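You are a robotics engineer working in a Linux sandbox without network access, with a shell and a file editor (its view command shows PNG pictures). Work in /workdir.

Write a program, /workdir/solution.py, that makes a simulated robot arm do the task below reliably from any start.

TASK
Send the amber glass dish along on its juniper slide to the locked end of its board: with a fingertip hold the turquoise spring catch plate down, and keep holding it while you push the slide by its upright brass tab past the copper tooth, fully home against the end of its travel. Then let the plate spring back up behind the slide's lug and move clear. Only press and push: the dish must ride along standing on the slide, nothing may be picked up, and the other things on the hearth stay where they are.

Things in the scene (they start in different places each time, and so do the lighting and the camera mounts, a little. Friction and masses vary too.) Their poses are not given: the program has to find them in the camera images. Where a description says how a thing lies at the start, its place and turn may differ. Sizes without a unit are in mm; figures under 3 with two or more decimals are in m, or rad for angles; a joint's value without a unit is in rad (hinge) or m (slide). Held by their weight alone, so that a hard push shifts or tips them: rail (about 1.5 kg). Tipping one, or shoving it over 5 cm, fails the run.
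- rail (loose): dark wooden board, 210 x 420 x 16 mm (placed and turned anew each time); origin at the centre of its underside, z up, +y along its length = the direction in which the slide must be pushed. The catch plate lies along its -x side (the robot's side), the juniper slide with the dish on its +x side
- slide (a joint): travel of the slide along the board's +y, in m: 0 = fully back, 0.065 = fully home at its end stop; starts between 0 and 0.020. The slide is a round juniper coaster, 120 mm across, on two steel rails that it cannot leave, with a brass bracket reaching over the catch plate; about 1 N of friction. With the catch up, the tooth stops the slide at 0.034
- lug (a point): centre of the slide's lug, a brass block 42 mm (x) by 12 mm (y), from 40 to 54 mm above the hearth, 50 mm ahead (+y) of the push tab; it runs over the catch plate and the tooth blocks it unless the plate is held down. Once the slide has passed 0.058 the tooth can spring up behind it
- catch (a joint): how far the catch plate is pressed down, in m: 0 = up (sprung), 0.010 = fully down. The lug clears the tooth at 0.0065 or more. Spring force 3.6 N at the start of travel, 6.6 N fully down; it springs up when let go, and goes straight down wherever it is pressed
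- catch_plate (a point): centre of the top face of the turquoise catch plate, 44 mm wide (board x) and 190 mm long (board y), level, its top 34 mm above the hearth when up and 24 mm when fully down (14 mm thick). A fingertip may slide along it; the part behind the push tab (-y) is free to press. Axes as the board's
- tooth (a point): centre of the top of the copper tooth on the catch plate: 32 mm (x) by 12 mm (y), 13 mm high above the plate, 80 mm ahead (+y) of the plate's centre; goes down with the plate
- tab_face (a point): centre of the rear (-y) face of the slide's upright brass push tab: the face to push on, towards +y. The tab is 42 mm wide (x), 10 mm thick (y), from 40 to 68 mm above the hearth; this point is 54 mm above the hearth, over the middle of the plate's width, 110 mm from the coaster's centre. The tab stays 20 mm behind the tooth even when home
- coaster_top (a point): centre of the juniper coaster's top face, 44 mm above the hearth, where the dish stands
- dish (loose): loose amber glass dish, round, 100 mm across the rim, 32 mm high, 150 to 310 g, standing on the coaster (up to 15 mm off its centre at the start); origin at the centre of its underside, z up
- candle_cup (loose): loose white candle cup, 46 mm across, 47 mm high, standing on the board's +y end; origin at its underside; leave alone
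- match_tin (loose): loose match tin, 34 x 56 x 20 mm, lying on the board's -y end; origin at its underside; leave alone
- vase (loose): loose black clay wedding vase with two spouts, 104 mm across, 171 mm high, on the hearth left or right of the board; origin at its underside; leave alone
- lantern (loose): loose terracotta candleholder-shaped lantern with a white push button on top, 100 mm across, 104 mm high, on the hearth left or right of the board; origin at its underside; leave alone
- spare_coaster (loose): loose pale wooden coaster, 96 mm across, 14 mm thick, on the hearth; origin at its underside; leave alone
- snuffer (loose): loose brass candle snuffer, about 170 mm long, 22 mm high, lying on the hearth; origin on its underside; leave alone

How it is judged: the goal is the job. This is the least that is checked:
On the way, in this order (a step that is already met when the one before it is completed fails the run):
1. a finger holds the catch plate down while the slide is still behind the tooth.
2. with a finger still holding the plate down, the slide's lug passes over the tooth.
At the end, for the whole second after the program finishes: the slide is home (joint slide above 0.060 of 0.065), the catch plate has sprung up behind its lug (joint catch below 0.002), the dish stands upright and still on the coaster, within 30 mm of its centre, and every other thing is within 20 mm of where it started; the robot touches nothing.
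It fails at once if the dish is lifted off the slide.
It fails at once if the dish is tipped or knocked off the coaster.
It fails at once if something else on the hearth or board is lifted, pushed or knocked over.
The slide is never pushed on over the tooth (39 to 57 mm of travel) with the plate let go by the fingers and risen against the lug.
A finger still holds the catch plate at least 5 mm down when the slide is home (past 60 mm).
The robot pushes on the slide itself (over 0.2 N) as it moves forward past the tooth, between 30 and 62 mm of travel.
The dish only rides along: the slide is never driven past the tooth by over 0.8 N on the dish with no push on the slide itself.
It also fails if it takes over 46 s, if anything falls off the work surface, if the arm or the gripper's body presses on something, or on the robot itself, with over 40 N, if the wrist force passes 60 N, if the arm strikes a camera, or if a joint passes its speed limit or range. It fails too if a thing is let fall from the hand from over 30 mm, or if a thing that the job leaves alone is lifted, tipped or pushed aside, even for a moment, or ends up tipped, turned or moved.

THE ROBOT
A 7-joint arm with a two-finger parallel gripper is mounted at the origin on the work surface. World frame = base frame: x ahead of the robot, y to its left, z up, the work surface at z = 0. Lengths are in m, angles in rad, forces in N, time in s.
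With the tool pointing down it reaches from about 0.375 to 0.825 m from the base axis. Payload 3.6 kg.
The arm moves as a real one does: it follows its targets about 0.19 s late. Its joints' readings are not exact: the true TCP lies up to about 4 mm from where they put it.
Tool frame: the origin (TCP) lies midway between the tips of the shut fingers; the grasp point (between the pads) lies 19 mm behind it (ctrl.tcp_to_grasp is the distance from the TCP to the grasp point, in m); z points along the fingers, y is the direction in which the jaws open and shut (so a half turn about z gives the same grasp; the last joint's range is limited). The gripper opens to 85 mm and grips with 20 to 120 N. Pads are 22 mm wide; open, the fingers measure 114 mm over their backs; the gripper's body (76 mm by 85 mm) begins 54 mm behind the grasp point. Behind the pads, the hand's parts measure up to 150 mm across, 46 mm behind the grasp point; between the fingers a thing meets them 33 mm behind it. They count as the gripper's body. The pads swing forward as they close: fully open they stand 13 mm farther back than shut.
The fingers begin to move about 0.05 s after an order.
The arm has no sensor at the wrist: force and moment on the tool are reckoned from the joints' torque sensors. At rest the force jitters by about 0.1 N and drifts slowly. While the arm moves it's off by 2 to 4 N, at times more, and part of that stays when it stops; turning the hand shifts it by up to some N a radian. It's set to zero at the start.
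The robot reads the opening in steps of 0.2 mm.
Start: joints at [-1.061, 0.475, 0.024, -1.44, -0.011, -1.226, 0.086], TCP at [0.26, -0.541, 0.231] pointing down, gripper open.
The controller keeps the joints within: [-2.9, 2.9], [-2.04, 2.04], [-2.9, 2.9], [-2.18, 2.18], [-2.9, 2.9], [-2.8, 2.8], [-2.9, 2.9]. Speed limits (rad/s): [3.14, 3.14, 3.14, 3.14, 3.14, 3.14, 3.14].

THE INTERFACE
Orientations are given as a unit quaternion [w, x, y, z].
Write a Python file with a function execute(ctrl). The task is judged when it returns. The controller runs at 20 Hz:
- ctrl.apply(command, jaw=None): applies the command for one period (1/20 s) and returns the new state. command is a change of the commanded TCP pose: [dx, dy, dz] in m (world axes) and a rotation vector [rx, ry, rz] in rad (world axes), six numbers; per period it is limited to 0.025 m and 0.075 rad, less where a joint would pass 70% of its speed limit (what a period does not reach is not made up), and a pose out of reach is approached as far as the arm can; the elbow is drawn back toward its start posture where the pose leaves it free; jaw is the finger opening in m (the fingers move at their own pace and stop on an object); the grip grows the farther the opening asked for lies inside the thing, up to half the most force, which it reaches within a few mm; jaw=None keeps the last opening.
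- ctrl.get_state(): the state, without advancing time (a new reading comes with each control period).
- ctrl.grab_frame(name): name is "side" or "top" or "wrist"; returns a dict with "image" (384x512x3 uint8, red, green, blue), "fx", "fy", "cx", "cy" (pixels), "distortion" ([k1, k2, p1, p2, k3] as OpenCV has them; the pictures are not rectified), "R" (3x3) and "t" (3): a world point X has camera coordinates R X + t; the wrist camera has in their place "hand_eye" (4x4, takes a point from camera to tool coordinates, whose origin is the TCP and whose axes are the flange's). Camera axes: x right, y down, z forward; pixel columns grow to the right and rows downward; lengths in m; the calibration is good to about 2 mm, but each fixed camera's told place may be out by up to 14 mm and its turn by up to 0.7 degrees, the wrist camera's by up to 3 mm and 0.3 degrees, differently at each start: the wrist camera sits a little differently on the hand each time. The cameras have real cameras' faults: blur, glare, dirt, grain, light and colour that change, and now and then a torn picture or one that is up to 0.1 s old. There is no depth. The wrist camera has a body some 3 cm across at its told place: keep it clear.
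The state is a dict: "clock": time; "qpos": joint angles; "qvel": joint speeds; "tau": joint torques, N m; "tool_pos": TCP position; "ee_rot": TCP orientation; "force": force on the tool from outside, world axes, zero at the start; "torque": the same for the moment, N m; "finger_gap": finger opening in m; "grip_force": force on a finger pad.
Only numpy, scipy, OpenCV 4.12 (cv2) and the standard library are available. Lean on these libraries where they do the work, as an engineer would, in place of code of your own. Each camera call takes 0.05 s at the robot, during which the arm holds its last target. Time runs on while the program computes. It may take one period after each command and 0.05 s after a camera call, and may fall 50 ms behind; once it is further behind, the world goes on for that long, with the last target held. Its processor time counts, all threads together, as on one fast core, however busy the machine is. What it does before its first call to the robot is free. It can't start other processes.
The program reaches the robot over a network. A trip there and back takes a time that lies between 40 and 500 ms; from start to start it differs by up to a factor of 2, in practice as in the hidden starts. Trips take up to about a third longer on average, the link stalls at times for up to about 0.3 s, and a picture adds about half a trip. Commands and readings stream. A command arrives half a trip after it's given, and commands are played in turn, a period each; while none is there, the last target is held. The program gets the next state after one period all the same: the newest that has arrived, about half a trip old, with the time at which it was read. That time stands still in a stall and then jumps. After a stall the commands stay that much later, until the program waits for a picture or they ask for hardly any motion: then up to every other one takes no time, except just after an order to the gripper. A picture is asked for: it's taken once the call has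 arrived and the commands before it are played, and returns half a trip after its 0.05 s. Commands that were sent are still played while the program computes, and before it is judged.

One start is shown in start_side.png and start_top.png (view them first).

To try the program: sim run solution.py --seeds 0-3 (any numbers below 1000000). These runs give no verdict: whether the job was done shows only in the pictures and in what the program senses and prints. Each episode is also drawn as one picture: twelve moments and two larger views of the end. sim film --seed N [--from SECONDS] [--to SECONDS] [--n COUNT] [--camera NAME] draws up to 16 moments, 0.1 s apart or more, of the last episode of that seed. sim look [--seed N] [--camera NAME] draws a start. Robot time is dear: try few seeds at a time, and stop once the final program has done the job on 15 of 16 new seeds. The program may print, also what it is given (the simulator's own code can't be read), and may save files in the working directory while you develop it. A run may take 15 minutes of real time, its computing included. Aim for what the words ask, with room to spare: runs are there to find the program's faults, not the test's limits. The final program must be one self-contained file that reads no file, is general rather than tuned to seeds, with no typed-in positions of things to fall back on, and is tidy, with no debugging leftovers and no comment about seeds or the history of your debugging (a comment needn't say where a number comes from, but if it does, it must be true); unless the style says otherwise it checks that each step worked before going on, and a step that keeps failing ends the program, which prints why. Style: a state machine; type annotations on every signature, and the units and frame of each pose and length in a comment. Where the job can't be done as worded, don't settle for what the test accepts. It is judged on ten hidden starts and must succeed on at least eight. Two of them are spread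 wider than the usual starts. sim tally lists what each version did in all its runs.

View /workdir/start_side.png

View /workdir/start_top.png

```bash
cd /workdir; ls -la; sim --help; sim run --help; sim look --help; sim film --help; nproc; python3 -V
```

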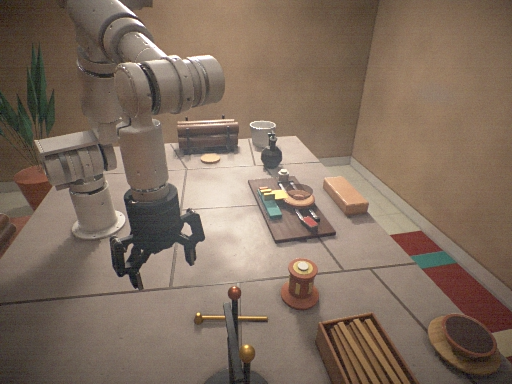

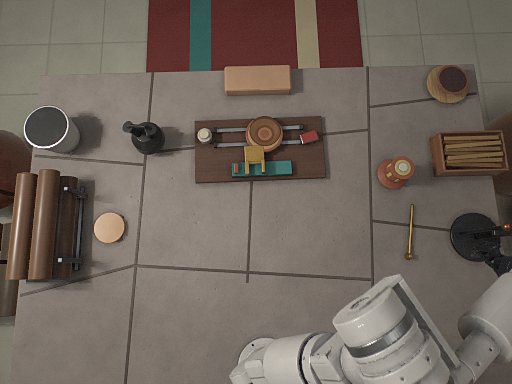

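```text
total 640
drwxr-xr-x  3 agent agent   4096 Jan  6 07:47 .
drwxr-xr-x 23 root  root    4096 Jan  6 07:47 ..
drwxr-xr-x  2 agent agent   4096 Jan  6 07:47 pics
-rw-r--r--  1 agent agent 327724 Jan  1  1970 start_side.png
-rw-r--r--  1 agent agent 310001 Jan  1  1970 start_top.png
usage: sim [-h] {run,look,film,tally} ...

positional arguments:
  {run,look,film,tally}

options:
  -h, --help            show this help message and exit
usage: sim run [-h] [--seeds SEEDS] [--film] program

positional arguments:
  program

options:
  -h, --help     show this help message and exit
  --seeds SEEDS
  --film
usage: sim look [-h] [--seed SEED] [--camera CAMERA]

options:
  -h, --help       show this help message and exit
  --seed SEED
  --camera CAMERA
usage: sim film [-h] [--seed SEED] [--from START] [--to STOP] [--n N]
                [--camera CAMERA]

options:
  -h, --help       show this help message and exit
  --seed SEED
  --from START
  --to STOP
  --n N
  --camera CAMERA
4
Python 3.13.15
```

```bash
cd /workdir; python3 -c "
import cv2
a=cv2.imread('start_top.png')[100:200,180:340];b=cv2.imread('start_side.png')[155:255,215:375]
cv2.imwrite('z.png',cv2.resize(cv2.vconcat([a,b]),None,fx=6,fy=6,interpolation=cv2.INTER_CUBIC))"; for s in 1 2 3 4 5 6; do sim look --seed $s --camera top; done; sim look --seed 1 --camera wrist; ls pics; sim tally
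```

View /workdir/z.png

```text
picture: /workdir/pics/look_1.png
picture: /workdir/pics/look_2.png
picture: /workdir/pics/look_3.png
picture: /workdir/pics/look_4.png
picture: /workdir/pics/look_5.png
picture: /workdir/pics/look_6.png
picture: /workdir/pics/look_7.png
look_1.png
look_2.png
look_3.png
look_4.png
look_5.png
look_6.png
look_7.png
no runs yet
```

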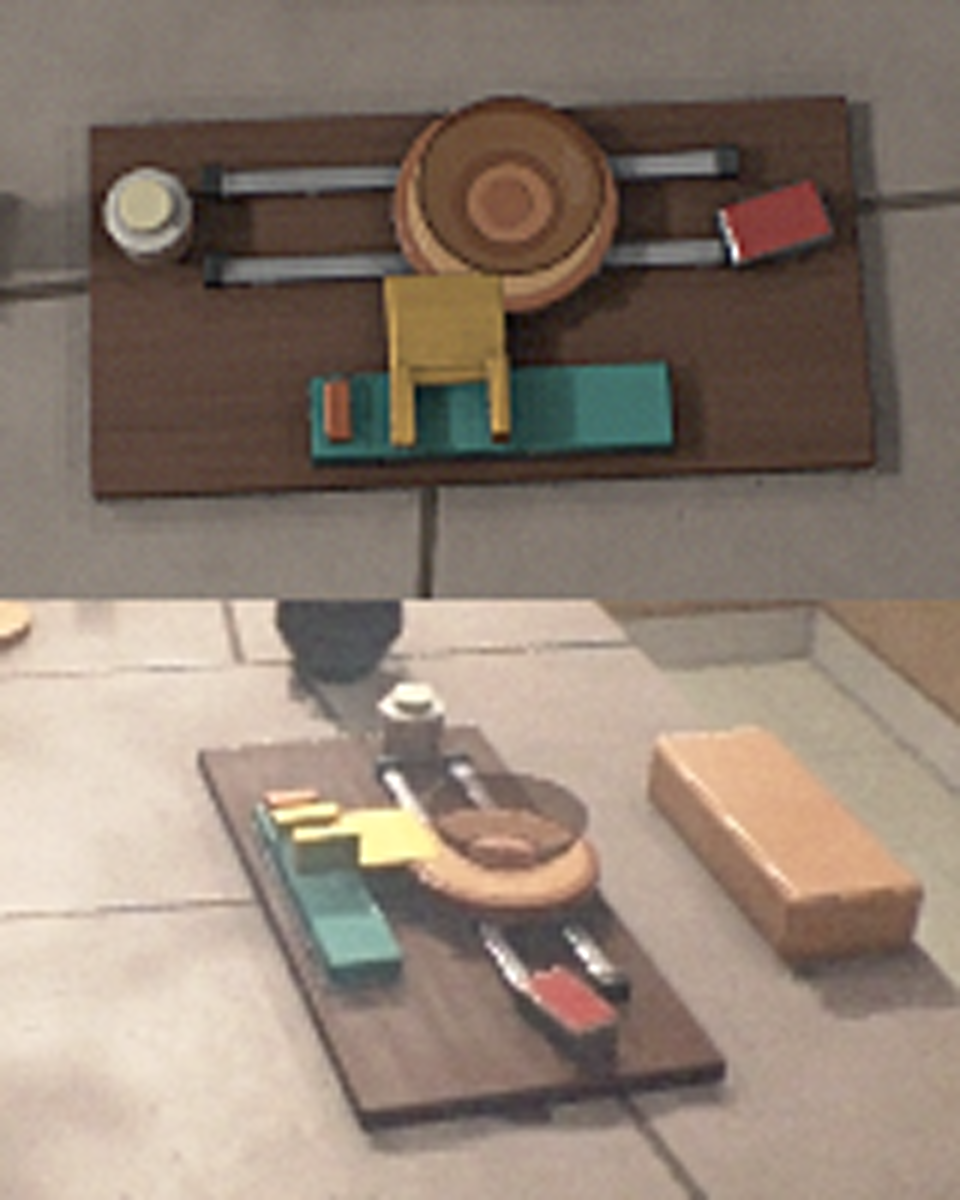

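```bash
cd /workdir; python3 -c "
import cv2
i=[cv2.imread(f'pics/look_{k}.png') for k in range(1,8)]
print([a.shape for a in i])
i=[cv2.resize(a,(512,384)) for a in i]; i.append(i[0]*0);i.append(i[0]*0)
cv2.imwrite('z.png',cv2.vconcat([cv2.hconcat(i[k:k+3]) for k in (0,3,6)]))"
```

View /workdir/z.png

```text
[(384, 512, 3), (384, 512, 3), (384, 512, 3), (384, 512, 3), (384, 512, 3), (384, 512, 3), (384, 512, 3)]
```

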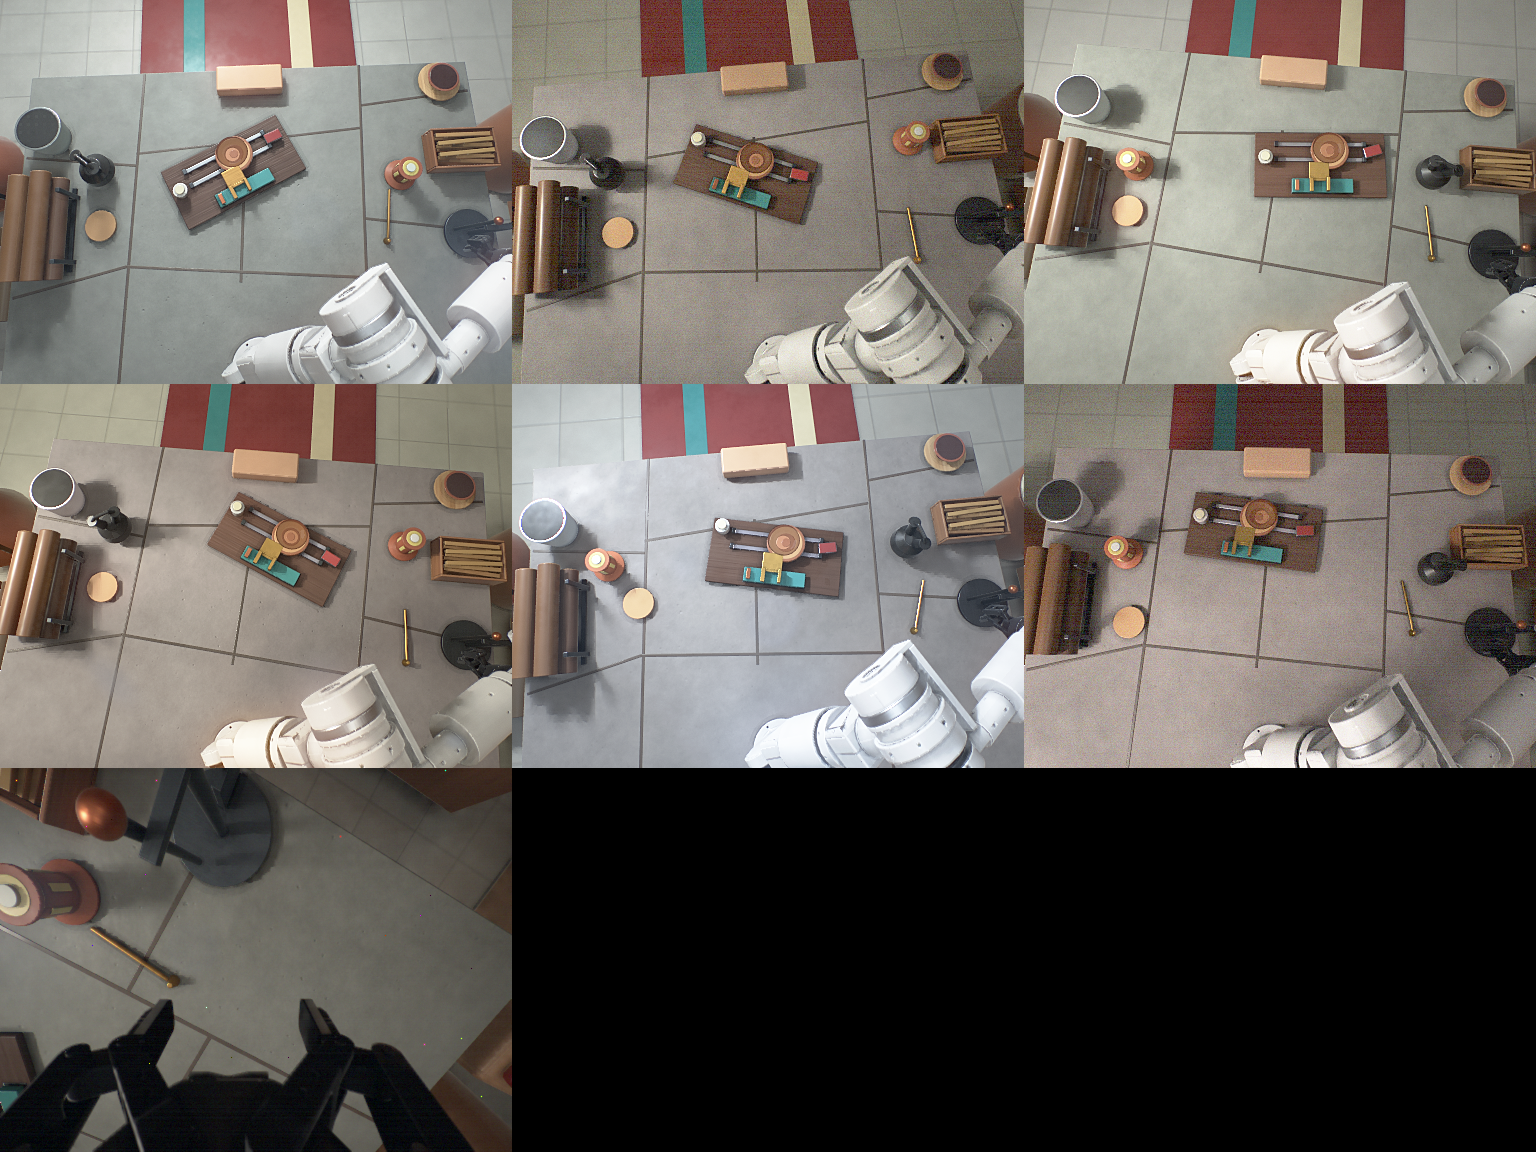

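```bash
cd /workdir; mkdir -p data; cat > probe.py <<'E'
import numpy as np, cv2, pickle, time
from scipy.spatial.transform import Rotation as Ro
def rot(s): q=s['ee_rot']; return Ro.from_quat([q[1],q[2],q[3],q[0]])
def back(f,px,z):
    K=np.array([[f['fx'],0,f['cx']],[0,f['fy'],f['cy']],[0,0,1]])
    n=cv2.undistortPoints(np.float64(px).reshape(-1,1,2),K,np.float64(f['distortion'])).reshape(-1,2)
    R=np.array(f['R']);c=-R.T@np.array(f['t']);d=np.c_[n,np.ones(len(n))]@R
    return c+d*((z-c[2])/d[:,2])[:,None]
def execute(ctrl):
    log=[];fr=[]
    s=ctrl.get_state();print(s, ctrl.tcp_to_grasp)
    P=np.array(s['tool_pos']);Q=rot(s)
    def grab(n):
        f=ctrl.grab_frame(n);fr.append((n,f,ctrl.get_state()));return f
    def go(p,q,T,jaw=None):
        nonlocal P,Q
        n=int(T*20);dp=p-P;dr=(q*Q.inv()).as_rotvec();u=np.linspace(0,1,n+1);u=u*u*(3-2*u)
        p0=P
        for i,k in enumerate(np.diff(u)):
            s=ctrl.apply(np.r_[dp*k,dr*k],jaw);log.append((p0+dp*u[i+1],s))
        P,Q=p,q
    f=grab('top');w=grab('wrist');grab('side')
    for k in (f,w):print({a:b for a,b in k.items() if a!='image'})
    h=cv2.cvtColor(cv2.GaussianBlur(f['image'],(3,3),0),cv2.COLOR_RGB2HSV)
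    m=cv2.inRange(h,(72,90,40),(100,255,255));v,u=np.nonzero(m);X=back(f,np.c_[u,v],.034)
    X=X[(X[:,0]<.8)&(X[:,0]>.3)&(abs(X[:,1])<.35)]
    X=X[np.linalg.norm(X-np.median(X,0),axis=1)<.15]
    c,sz,a=cv2.minAreaRect(np.float32(X[:,:2]));a=np.radians(a+(90 if sz[1]>sz[0] else 0))
    ey=np.array([np.cos(a),np.sin(a),0]);ey*=np.sign(ey[1]);c=np.r_[c,0];print(c,sz,ey)
    sg=np.sign(np.array(w['hand_eye'])[0,3]);x=ey*sg;z=np.array([0,0,-1.])
    q=Ro.from_matrix(np.c_[x,np.cross(z,x),z])
    go(P+[0,0,.05],Q,.5,0.)
    go(c-.05*ey+[0,0,.25],q,4);go(P,Q,1);grab('wrist');grab('top')
    for hh in (.15,.09):
        go(c-.055*ey+[0,0,hh],q,1);go(P,Q,1);grab('wrist');grab('side')
    pickle.dump((log,fr),open(f'data/probe_{int(time.time()*1e3)%10**8}_{c[1]:.3f}.pkl','wb'))
E
sim run probe.py --seeds 1; ls data pics
```

```text
seed 1: ran (12.7 s)
  peaks (forces smoothed over 0.04 s; joint_speed as a share of its limit): {'wrist_N': 0.84, 'joint_speed': 0.22}
  printed:
    {'clock': 0.0, 'qpos': array([-1.06283147,  0.47555163,  0.02652093, -1.44042016, -0.00816172,
           -1.22438461,  0.08487645]), 'qvel': array([-0.0011872 , -0.00058164,  0.00168411,  0.00206096,  0.0010013 ,
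            0.00123762,  0.00042989]), 'tau': array([-2.03812958e-01, -4.83762309e+01, -2.26766875e+00,  1.90043722e+01,
           -1.21123000e+00,  6.87869139e-02,  1.26026643e-02]), 'tool_pos': array([ 0.26205586, -0.54028121,  0.23087768]), 'ee_rot': array([-0.00166088,  0.84699703, -0.53159248,  0.00164512]), 'force': array([0., 0., 0.]), 'torque': array([ 0.00268801, -0.00615005,  0.00181956]), 'grip_force': 0.0, 'finger_gap': 0.085374} 0.0187
    {'fx': 391.672, 'fy': 391.672, 'cx': 253.02800000000002, 'cy': 173.652, 'distortion': array([0., 0., 0., 0., 0.]), 'R': array([[-0.0381077 , -0.99917595, -0.01397237],
           [-0.97253175,  0.0402974 , -0.22925557],
           [ 0.2296297 ,  0.00485217, -0.97326597]]), 't': array([0.03751484, 0.54705961, 1.13135785])}
    {'fx': 214.816, 'fy': 230.144, 'cx': 247.148, 'cy': 187.66, 'distortion': array([0., 0., 0., 0., 0.]), 'hand_eye': array([[ 1.10851091e-03, -9.55004099e-01, -2.96590529e-01,
             7.65698662e-02],
           [ 9.99998818e-01,  7.42724226e-04,  1.34598000e-03,
             6.60412478e-03],
           [-1.06513145e-03, -2.96591671e-01,  9.55003794e-01,
            -1.42857869e-01],
           [ 0.00000000e+00,  0.00000000e+00,  0.00000000e+00,
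             1.00000000e+00]])}
    [0.51308101 0.0436885  0.        ] (0.04188165068626404, 0.18531711399555206) [-0.43286036  0.90146098  0.        ]
seed 1 drawn, picture: /workdir/pics/film_1_1.png
1 run
data:
probe_21788386_0.044.pkl

pics:
film_1_1.png
look_1.png
look_2.png
look_3.png
look_4.png
look_5.png
look_6.png
look_7.png
```

```bash
cd /workdir; cat > v.py <<'E'
import pickle,glob,cv2,numpy as np
np.set_printoptions(precision=4,suppress=True,linewidth=170)
log,fr=pickle.load(open(glob.glob('data/probe*')[0],'rb'))
i=[cv2.resize(f['image'][...,::-1],None,fx=1.5,fy=1.5,interpolation=cv2.INTER_CUBIC) for n,f,s in fr[3:]]
cv2.imwrite('z.png',cv2.vconcat([cv2.hconcat(i[k:k+2]) for k in (0,2,4)]))
for p,s in log[::4]: print(round(s['clock'],2),p,(s['tool_pos']-p)*1e3,s['force'],s['finger_gap'])
print(s)
E
python3 v.py
```

View /workdir/z.png

```text
0.62 [ 0.2621 -0.5403  0.2323] [ 0.026  -0.0432 -1.3276] [ 0.0961  0.1164 -0.1075] 0.085374
0.82 [ 0.2621 -0.5403  0.2559] [  0.0668  -0.1184 -24.6186] [-0.051   0.2755 -0.7355] 0.075429
1.03 [ 0.2621 -0.5403  0.2795] [ -1.0432  -0.2443 -32.2167] [-0.0953  0.4223  0.3127] 0.043911
1.23 [ 0.2632 -0.5381  0.2808] [-2.4655 -2.7925 -9.7461] [0.4307 0.9215 1.1027] 0.013617
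1.43 [ 0.268  -0.5286  0.2802] [ -7.229  -10.9397  -0.1969] [0.3929 0.8195 0.6486] 0.0
1.62 [ 0.2761 -0.5125  0.2793] [-14.0064 -22.496    2.8376] [0.8131 0.5402 0.9981] 0.0
1.83 [ 0.2872 -0.4905  0.278 ] [-18.0152 -31.5186   2.5736] [-1.1623 -0.2149 -0.0156] 0.0
2.02 [ 0.3009 -0.4635  0.2765] [-22.1844 -40.605    3.1368] [1.168  0.9751 0.7452] 0.0
2.23 [ 0.3167 -0.4323  0.2747] [-25.7049 -47.9261   3.6699] [ 1.4694  1.3747 -0.2535] 0.0
2.42 [ 0.3343 -0.3976  0.2727] [-28.6109 -53.9568   4.1163] [0.9994 2.5401 0.0749] 0.0
2.62 [ 0.3532 -0.3602  0.2706] [-30.8698 -58.6841   4.4778] [ 1.368   3.2252 -0.337 ] 0.0
2.83 [ 0.373  -0.3211  0.2683] [-31.7055 -60.5689   4.6656] [ 1.0739  4.0915 -0.422 ] 0.0
3.02 [ 0.3933 -0.2809  0.266 ] [-33.4874 -64.25     4.9284] [2.1241 4.1359 1.3172] 0.0
3.23 [ 0.4137 -0.2406  0.2637] [-33.8622 -65.1003   5.0144] [1.7424 5.2572 0.2283] 0.0
3.43 [ 0.4338 -0.2008  0.2614] [-32.7697 -62.9857   4.9148] [0.8582 6.1736 0.2767] 0.0
3.63 [ 0.4532 -0.1625  0.2592] [-31.9272 -61.2943   4.8231] [ 0.6101  5.8983 -1.0463] 0.0
3.83 [ 0.4715 -0.1264  0.2572] [-31.0268 -58.7051   5.1755] [-1.2669  7.582  -1.5344] 0.0
4.03 [ 0.4882 -0.0933  0.2553] [-30.1048 -53.4288   5.7614] [-2.3541  7.9655 -0.4738] 0.0
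4.21 [ 0.503  -0.064   0.2536] [-30.8596 -50.0524   4.8924] [-1.7744  6.6566 -1.2777] 0.0
4.43 [ 0.5155 -0.0395  0.2522] [-25.1862 -39.6672   4.3038] [-3.503   6.3922 -1.2527] 0.0
4.62 [ 0.5251 -0.0203  0.2511] [-21.5139 -32.6941   3.9359] [-3.7126  6.1837  0.3458] 0.0
4.83 [ 0.5317 -0.0074  0.2503] [-16.3994 -22.2743   3.3742] [-3.3914  6.9647  1.1619] 0.0
5.03 [ 0.5346 -0.0016  0.25  ] [-10.8811 -11.0385   2.8424] [-3.6702  6.1741  0.298 ] 0.0
5.22 [ 0.5347 -0.0014  0.25  ] [-4.5507 -2.9553  1.3298] [-3.8163  7.5142  1.2597] 0.0
5.42 [ 0.5347 -0.0014  0.25  ] [-2.2434 -1.1584  0.608 ] [-4.3604  7.1702  1.396 ] 0.0
5.63 [ 0.5347 -0.0014  0.25  ] [-1.8813 -0.7428  0.4115] [-4.5232  7.0595  1.5378] 0.0
5.83 [ 0.5347 -0.0014  0.25  ] [-1.8321 -0.535   0.3837] [-4.5908  6.7226  1.666 ] 0.0
6.03 [ 0.5347 -0.0014  0.25  ] [-1.8248 -0.3888  0.3773] [-4.8973  6.8313  1.6705] 0.0
6.64 [ 0.5349 -0.0017  0.2439] [-1.9417 -0.0346  6.4636] [-4.9562  7.0251  1.6046] 0.0
6.86 [ 0.5353 -0.0027  0.2218] [-1.1337  0.8408 26.7802] [-4.5816  7.8532  1.6482] 0.0
7.07 [ 0.536  -0.004   0.1925] [-1.0635  1.6316 38.886 ] [-3.2269  5.874   1.3583] 0.0
7.24 [ 0.5366 -0.0052  0.1656] [-2.0103  2.7064 42.2687] [-4.6213  6.2247  0.591 ] 0.0
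7.46 [ 0.5369 -0.0059  0.1507] [-1.7932  3.0997 27.1407] [-5.4819  6.7293  0.3962] 0.0
7.67 [ 0.5369 -0.0059  0.15  ] [-1.7651  0.7015  7.268 ] [-3.6094  6.5793  0.2583] 0.0
7.86 [ 0.5369 -0.0059  0.15  ] [-1.6598 -0.5945  1.4443] [-3.2547  6.652   1.3308] 0.0
8.07 [ 0.5369 -0.0059  0.15  ] [-2.5595 -0.5647  0.0812] [-3.0462  6.5349  1.687 ] 0.0
8.26 [ 0.5369 -0.0059  0.15  ] [-3.5018 -0.4226 -0.6431] [-3.0206  6.5651  1.5289] 0.0
8.47 [ 0.5369 -0.0059  0.15  ] [-2.3358 -0.2957  0.0104] [-3.4794  6.3898  1.409 ] 0.0
9.07 [ 0.5369 -0.0059  0.1464] [-1.6165 -0.2811  4.016 ] [-3.9513  6.6093  1.3554] 0.0
9.27 [ 0.5369 -0.0059  0.1331] [-1.319  -0.3221 15.9325] [-3.9822  6.8783  1.3947] 0.0
9.46 [ 0.5369 -0.0059  0.1155] [ 0.6479 -0.1019 26.1801] [-3.7269  6.5777  1.2624] 0.0
9.66 [ 0.5369 -0.0059  0.0994] [-0.9557 -0.2075 26.3283] [-3.5807  6.9043  1.9669] 0.0
9.88 [ 0.5369 -0.0059  0.0904] [-1.5504 -0.2496 16.7599] [-5.4461  6.7905  0.535 ] 0.0
10.07 [ 0.5369 -0.0059  0.09  ] [-1.7527 -0.2688  4.8547] [-4.3974  6.1678  0.3434] 0.0
10.28 [ 0.5369 -0.0059  0.09  ] [-1.6972 -0.2868  1.0183] [-3.8348  5.9886  0.4312] 0.0
10.47 [ 0.5369 -0.0059  0.09  ] [-2.201  -0.3192  0.2912] [-3.5796  6.1957  0.777 ] 0.0
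10.68 [ 0.5369 -0.0059  0.09  ] [-2.9636 -0.3771 -0.2071] [-3.3924  6.3033  0.5974] 0.0
10.86 [ 0.5369 -0.0059  0.09  ] [-3.2017 -0.4027 -0.2732] [-2.9371  6.4471  0.6914] 0.0
{'clock': 10.8583, 'qpos': array([ 0.055 ,  0.5072,  0.0255, -1.8072, -0.016 , -0.8255, -1.9289]), 'qvel': array([ 0.0193,  0.0042, -0.026 ,  0.0184,  0.016 ,  0.0001, -0.0135]), 'tau': array([ -1.0073, -24.9321,  -6.8053,  16.5049,  -0.6428,   0.8676,   0.0374]), 'tool_pos': array([ 0.5337, -0.0063,  0.0897]), 'ee_rot': array([0.0006, 0.5329, 0.8461, 0.0008]), 'force': array([-2.9371,  6.4471,  0.6914]), 'torque': array([0.2184, 0.0846, 0.1545]), 'grip_force': 0.0, 'finger_gap': 0.0}
```

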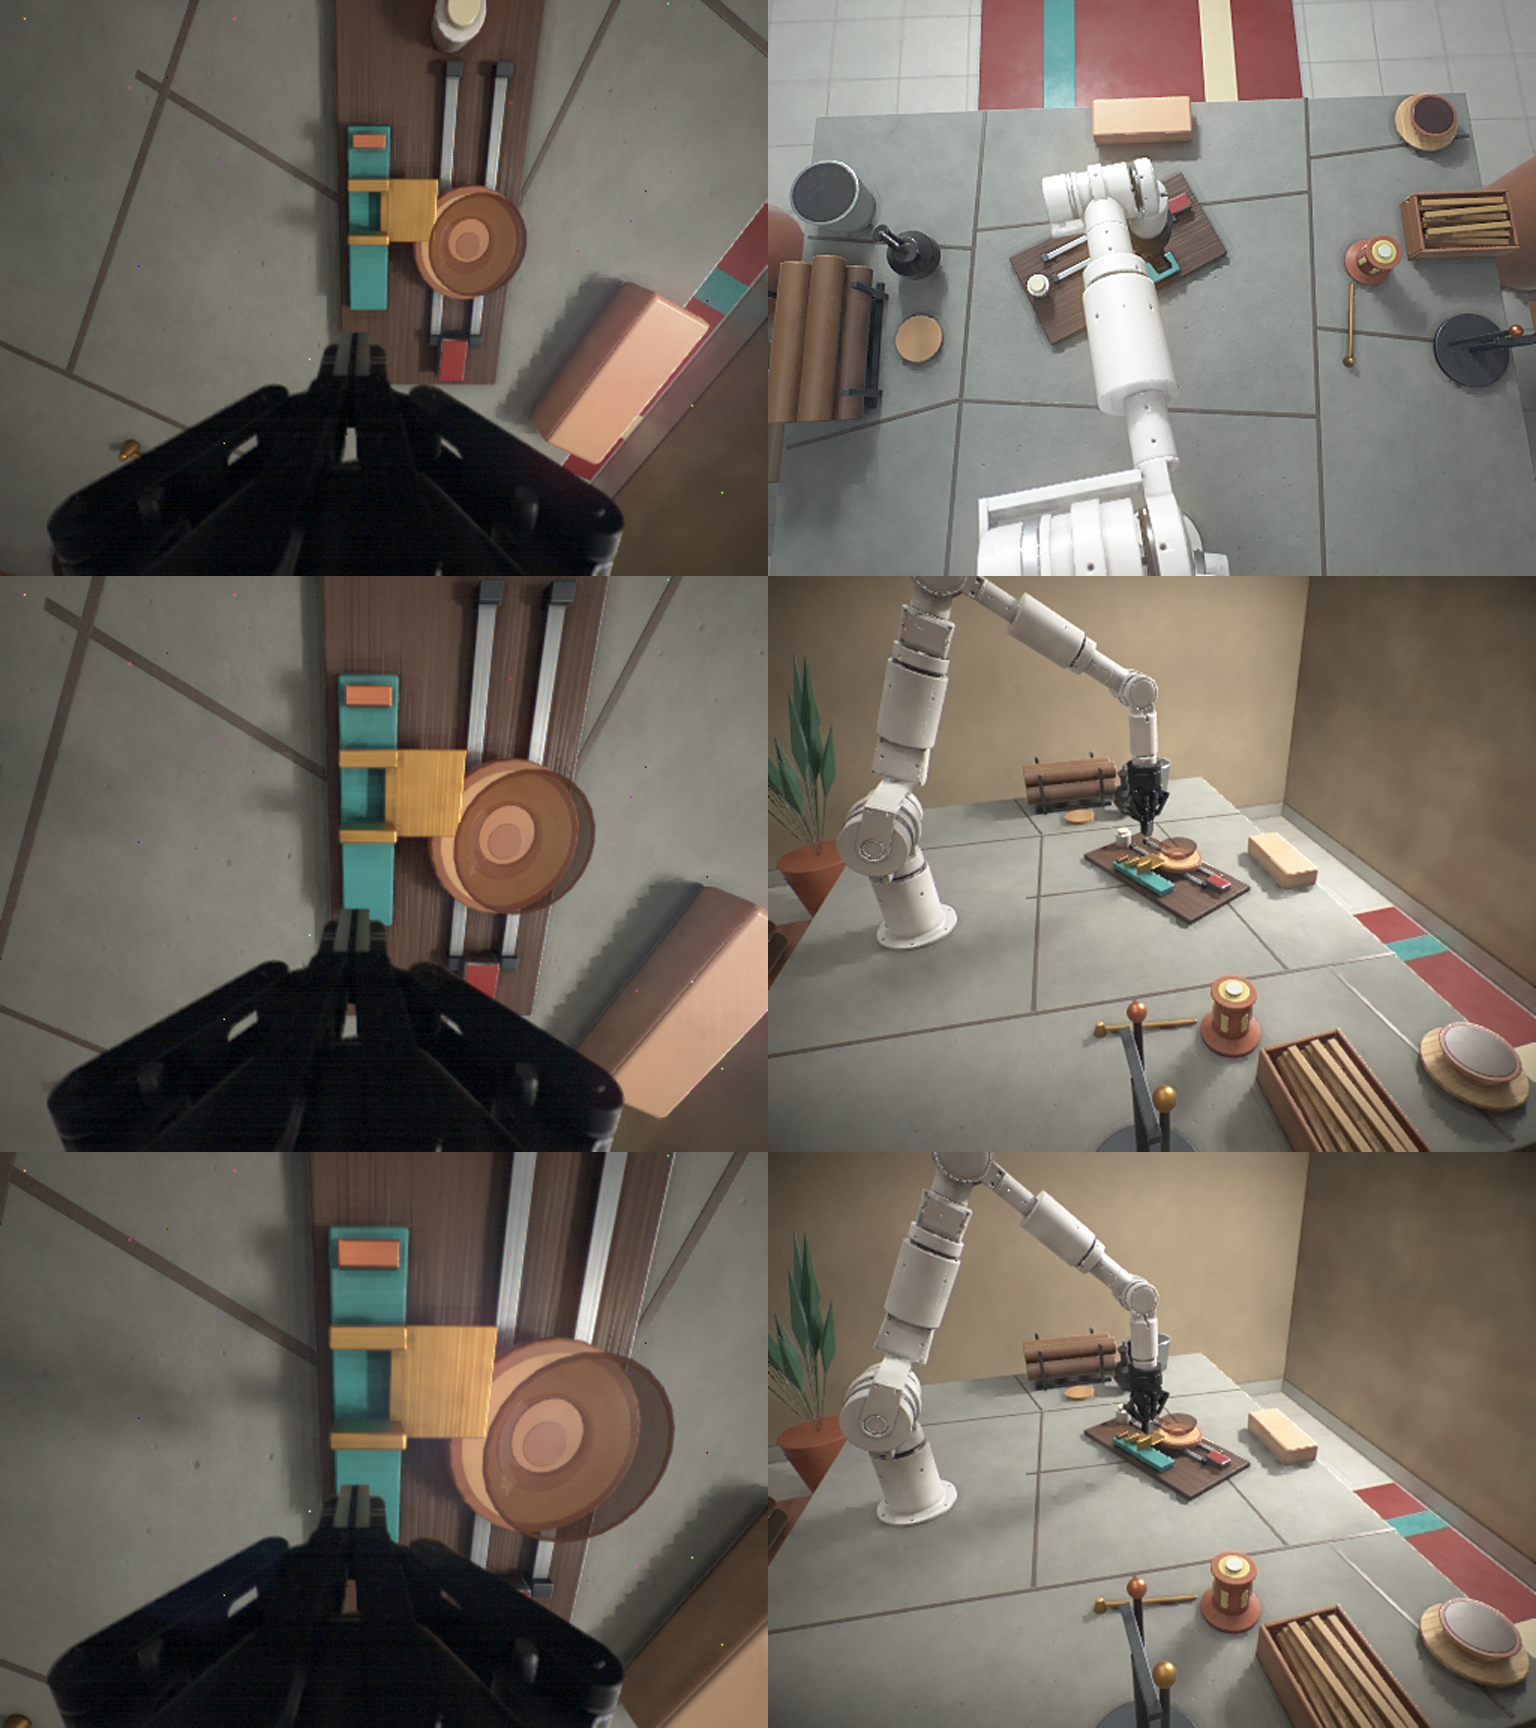

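```bash
cd /workdir; cat > v2.py <<'E'
import pickle,glob,cv2,numpy as np
np.set_printoptions(precision=4,suppress=True,linewidth=190)
log,fr=pickle.load(open(glob.glob('data/probe*')[0],'rb'))
for p,s in log[100::2]: print(round(s['clock'],2),((s['tool_pos']-p)*1e3).round(1),s['qpos'],s['force'].round(1))
for n,f,s in fr: print(n,s['clock'],s['tool_pos'],list(f))
E
python3 v2.py; python3 -c "import matplotlib; print('mpl')"
```

View /workdir/pics/film_1_1.png

```text
5.63 [-1.9 -0.7  0.4] [-0.1791  0.2888  0.3392 -1.6706 -0.1025 -1.1952 -1.8324] [-4.5  7.1  1.5]
5.73 [-1.8 -0.6  0.4] [-0.1688  0.2902  0.3261 -1.668  -0.0988 -1.1952 -1.8362] [-4.7  7.   1.6]
5.83 [-1.8 -0.5  0.4] [-0.1596  0.2914  0.3145 -1.6657 -0.0956 -1.1952 -1.8396] [-4.6  6.7  1.7]
5.92 [-1.8 -0.5  0.4] [-0.1499  0.2926  0.3023 -1.6634 -0.0923 -1.1952 -1.8431] [-4.8  7.   1.5]
6.03 [-1.8 -0.4  0.4] [-0.1398  0.294   0.2895 -1.661  -0.0887 -1.1952 -1.8468] [-4.9  6.8  1.7]
6.57 [-1.8 -0.3  1.1] [-0.1095  0.2982  0.2508 -1.6536 -0.078  -1.1952 -1.858 ] [-4.9  7.1  1.5]
6.64 [-1.9 -0.   6.5] [-0.1093  0.2982  0.2504 -1.6535 -0.0779 -1.1952 -1.8582] [-5.   7.   1.6]
6.77 [-2.3  0.3 15.7] [-0.1072  0.2988  0.2476 -1.6535 -0.0773 -1.1951 -1.8589] [-4.9  6.9  1.9]
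6.86 [-1.1  0.8 26.8] [-0.1023  0.3015  0.2411 -1.6535 -0.0761 -1.1887 -1.8604] [-4.6  7.9  1.6]
6.97 [ 0.   1.4 34.6] [-0.0945  0.3084  0.2307 -1.6615 -0.075  -1.1697 -1.8625] [-3.   7.7  2.2]
7.07 [-1.1  1.6 38.9] [-0.0866  0.3184  0.2199 -1.6762 -0.0743 -1.1473 -1.8644] [-3.2  5.9  1.4]
7.17 [-1.8  2.  40.2] [-0.0786  0.3312  0.2092 -1.6936 -0.0742 -1.1188 -1.8661] [-4.5  6.6  0.3]
7.24 [-2.   2.7 42.3] [-0.0727  0.3423  0.202  -1.7069 -0.0742 -1.0951 -1.8673] [-4.6  6.2  0.6]
7.36 [-1.8  3.7 35. ] [-0.0635  0.3607  0.1911 -1.7272 -0.0742 -1.0563 -1.869 ] [-4.9  6.1  1.4]
7.46 [-1.8  3.1 27.1] [-0.0567  0.3761  0.1805 -1.7423 -0.0742 -1.0259 -1.8705] [-5.5  6.7  0.4]
7.57 [-1.7  1.8 15.6] [-0.0495  0.391   0.1688 -1.7558 -0.0742 -0.997  -1.8724] [-5.1  7.1  0.8]
7.67 [-1.8  0.7  7.3] [-0.0436  0.4016  0.159  -1.7642 -0.0732 -0.9776 -1.8745] [-3.6  6.6  0.3]
7.76 [-1.8 -0.   3.2] [-0.0388  0.4073  0.1511 -1.7677 -0.0713 -0.9678 -1.8769] [-3.2  6.7  1.2]
7.86 [-1.7 -0.6  1.4] [-0.034   0.4102  0.1436 -1.7684 -0.0686 -0.9632 -1.8796] [-3.3  6.7  1.3]
7.97 [-2.  -0.7  0.6] [-0.0285  0.4118  0.1361 -1.7684 -0.0655 -0.9615 -1.8826] [-2.9  6.2  1.5]
8.07 [-2.6 -0.6  0.1] [-0.0233  0.4129  0.1297 -1.7684 -0.0626 -0.961  -1.8854] [-3.   6.5  1.7]
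8.17 [-3.2 -0.5 -0.4] [-0.0184  0.4138  0.1235 -1.7684 -0.0597 -0.9609 -1.8881] [-2.7  6.6  1.8]
8.26 [-3.5 -0.4 -0.6] [-0.0142  0.4147  0.1181 -1.7678 -0.0572 -0.9609 -1.8904] [-3.   6.6  1.5]
8.37 [-2.8 -0.3 -0.2] [-0.0095  0.4156  0.1119 -1.7652 -0.0543 -0.9609 -1.8932] [-3.3  6.2  1.8]
8.47 [-2.3 -0.3  0. ] [-0.0054  0.4164  0.1065 -1.7633 -0.0518 -0.9609 -1.8956] [-3.5  6.4  1.4]
8.97 [-1.6 -0.3  0.8] [ 0.007   0.419   0.0898 -1.7586 -0.0438 -0.9609 -1.903 ] [-3.9  6.5  1.4]
9.07 [-1.6 -0.3  4. ] [ 0.0072  0.419   0.0896 -1.7585 -0.0437 -0.9609 -1.9031] [-4.   6.6  1.4]
9.16 [-1.7 -0.3  9.6] [ 0.0078  0.4193  0.0887 -1.7584 -0.0433 -0.9609 -1.9035] [-3.7  6.3  1.7]
9.27 [-1.3 -0.3 15.9] [ 0.0103  0.4217  0.0853 -1.7584 -0.042  -0.958  -1.9047] [-4.   6.9  1.4]
9.38 [ 0.5 -0.2 21.8] [ 0.0136  0.4267  0.081  -1.7588 -0.0406 -0.9489 -1.9061] [-4.2  6.6  2.1]
9.46 [ 0.6 -0.1 26.2] [ 0.0165  0.4327  0.0773 -1.7635 -0.0394 -0.9373 -1.9072] [-3.7  6.6  1.3]
9.57 [-0.4 -0.2 26.6] [ 0.0205  0.443   0.072  -1.7721 -0.0379 -0.9206 -1.9087] [-3.6  6.8  1.5]
9.66 [-1.  -0.2 26.3] [ 0.0239  0.4533  0.0675 -1.7798 -0.0367 -0.9038 -1.9098] [-3.6  6.9  2. ]
9.78 [-1.4 -0.2 21.8] [ 0.0281  0.4672  0.0619 -1.7893 -0.0352 -0.8811 -1.9113] [-5.3  7.1  1.9]
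9.88 [-1.6 -0.2 16.8] [ 0.0316  0.4789  0.0573 -1.7966 -0.0338 -0.8625 -1.9127] [-5.4  6.8  0.5]
9.97 [-1.7 -0.3 10.1] [ 0.0348  0.4892  0.053  -1.8024 -0.0323 -0.8465 -1.9141] [-5.4  6.3 -0.3]
10.07 [-1.8 -0.3  4.9] [ 0.0377  0.497   0.0491 -1.8063 -0.0306 -0.8347 -1.9157] [-4.4  6.2  0.3]
10.16 [-1.8 -0.3  2.4] [ 0.04    0.501   0.0461 -1.8079 -0.0291 -0.829  -1.9171] [-4.1  5.9  0.7]
10.28 [-1.7 -0.3  1. ] [ 0.0428  0.5035  0.0421 -1.8082 -0.0268 -0.8257 -1.9192] [-3.8  6.   0.4]
10.35 [-1.8 -0.3  0.7] [ 0.0446  0.5042  0.0398 -1.8082 -0.0253 -0.825  -1.9205] [-4.   5.9  0.7]
10.47 [-2.2 -0.3  0.3] [ 0.0472  0.5051  0.0362 -1.8082 -0.023  -0.8247 -1.9226] [-3.6  6.2  0.8]
10.57 [-2.6 -0.4  0. ] [ 0.0495  0.5057  0.0331 -1.8082 -0.021  -0.8247 -1.9244] [-3.6  6.3  0.8]
10.68 [-3.  -0.4 -0.2] [ 0.0515  0.5063  0.0303 -1.8082 -0.0191 -0.8247 -1.9261] [-3.4  6.3  0.6]
10.75 [-3.2 -0.4 -0.4] [ 0.053   0.5067  0.0283 -1.8082 -0.0178 -0.8247 -1.9273] [-3.2  6.3  0.7]
10.86 [-3.2 -0.4 -0.3] [ 0.055   0.5072  0.0255 -1.8072 -0.016  -0.8255 -1.9289] [-2.9  6.4  0.7]
top 0.1417 [ 0.2621 -0.5403  0.2309] ['image', 'fx', 'fy', 'cx', 'cy', 'distortion', 'R', 't']
wrist 0.3583 [ 0.2621 -0.5403  0.2309] ['image', 'fx', 'fy', 'cx', 'cy', 'distortion', 'hand_eye']
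side 0.5833 [ 0.2621 -0.5403  0.2309] ['image', 'fx', 'fy', 'cx', 'cy', 'distortion', 'R', 't']
wrist 6.3083 [ 0.5329 -0.0017  0.2504] ['image', 'fx', 'fy', 'cx', 'cy', 'distortion', 'hand_eye']
top 6.5167 [ 0.5329 -0.0017  0.2504] ['image', 'fx', 'fy', 'cx', 'cy', 'distortion', 'R', 't']
wrist 8.7083 [ 0.5351 -0.0062  0.1503] ['image', 'fx', 'fy', 'cx', 'cy', 'distortion', 'hand_eye']
side 8.925 [ 0.5352 -0.0062  0.1503] ['image', 'fx', 'fy', 'cx', 'cy', 'distortion', 'R', 't']
wrist 11.1333 [ 0.5348 -0.0062  0.0902] ['image', 'fx', 'fy', 'cx', 'cy', 'distortion', 'hand_eye']
side 11.3583 [ 0.535  -0.0062  0.0903] ['image', 'fx', 'fy', 'cx', 'cy', 'distortion', 'R', 't']
Traceback (most recent call last):
  File "<string>", line 1, in <module>
    import matplotlib; print('mpl')
    ^^^^^^^^^^^^^^^^^
ModuleNotFoundError: No module named 'matplotlib'
```

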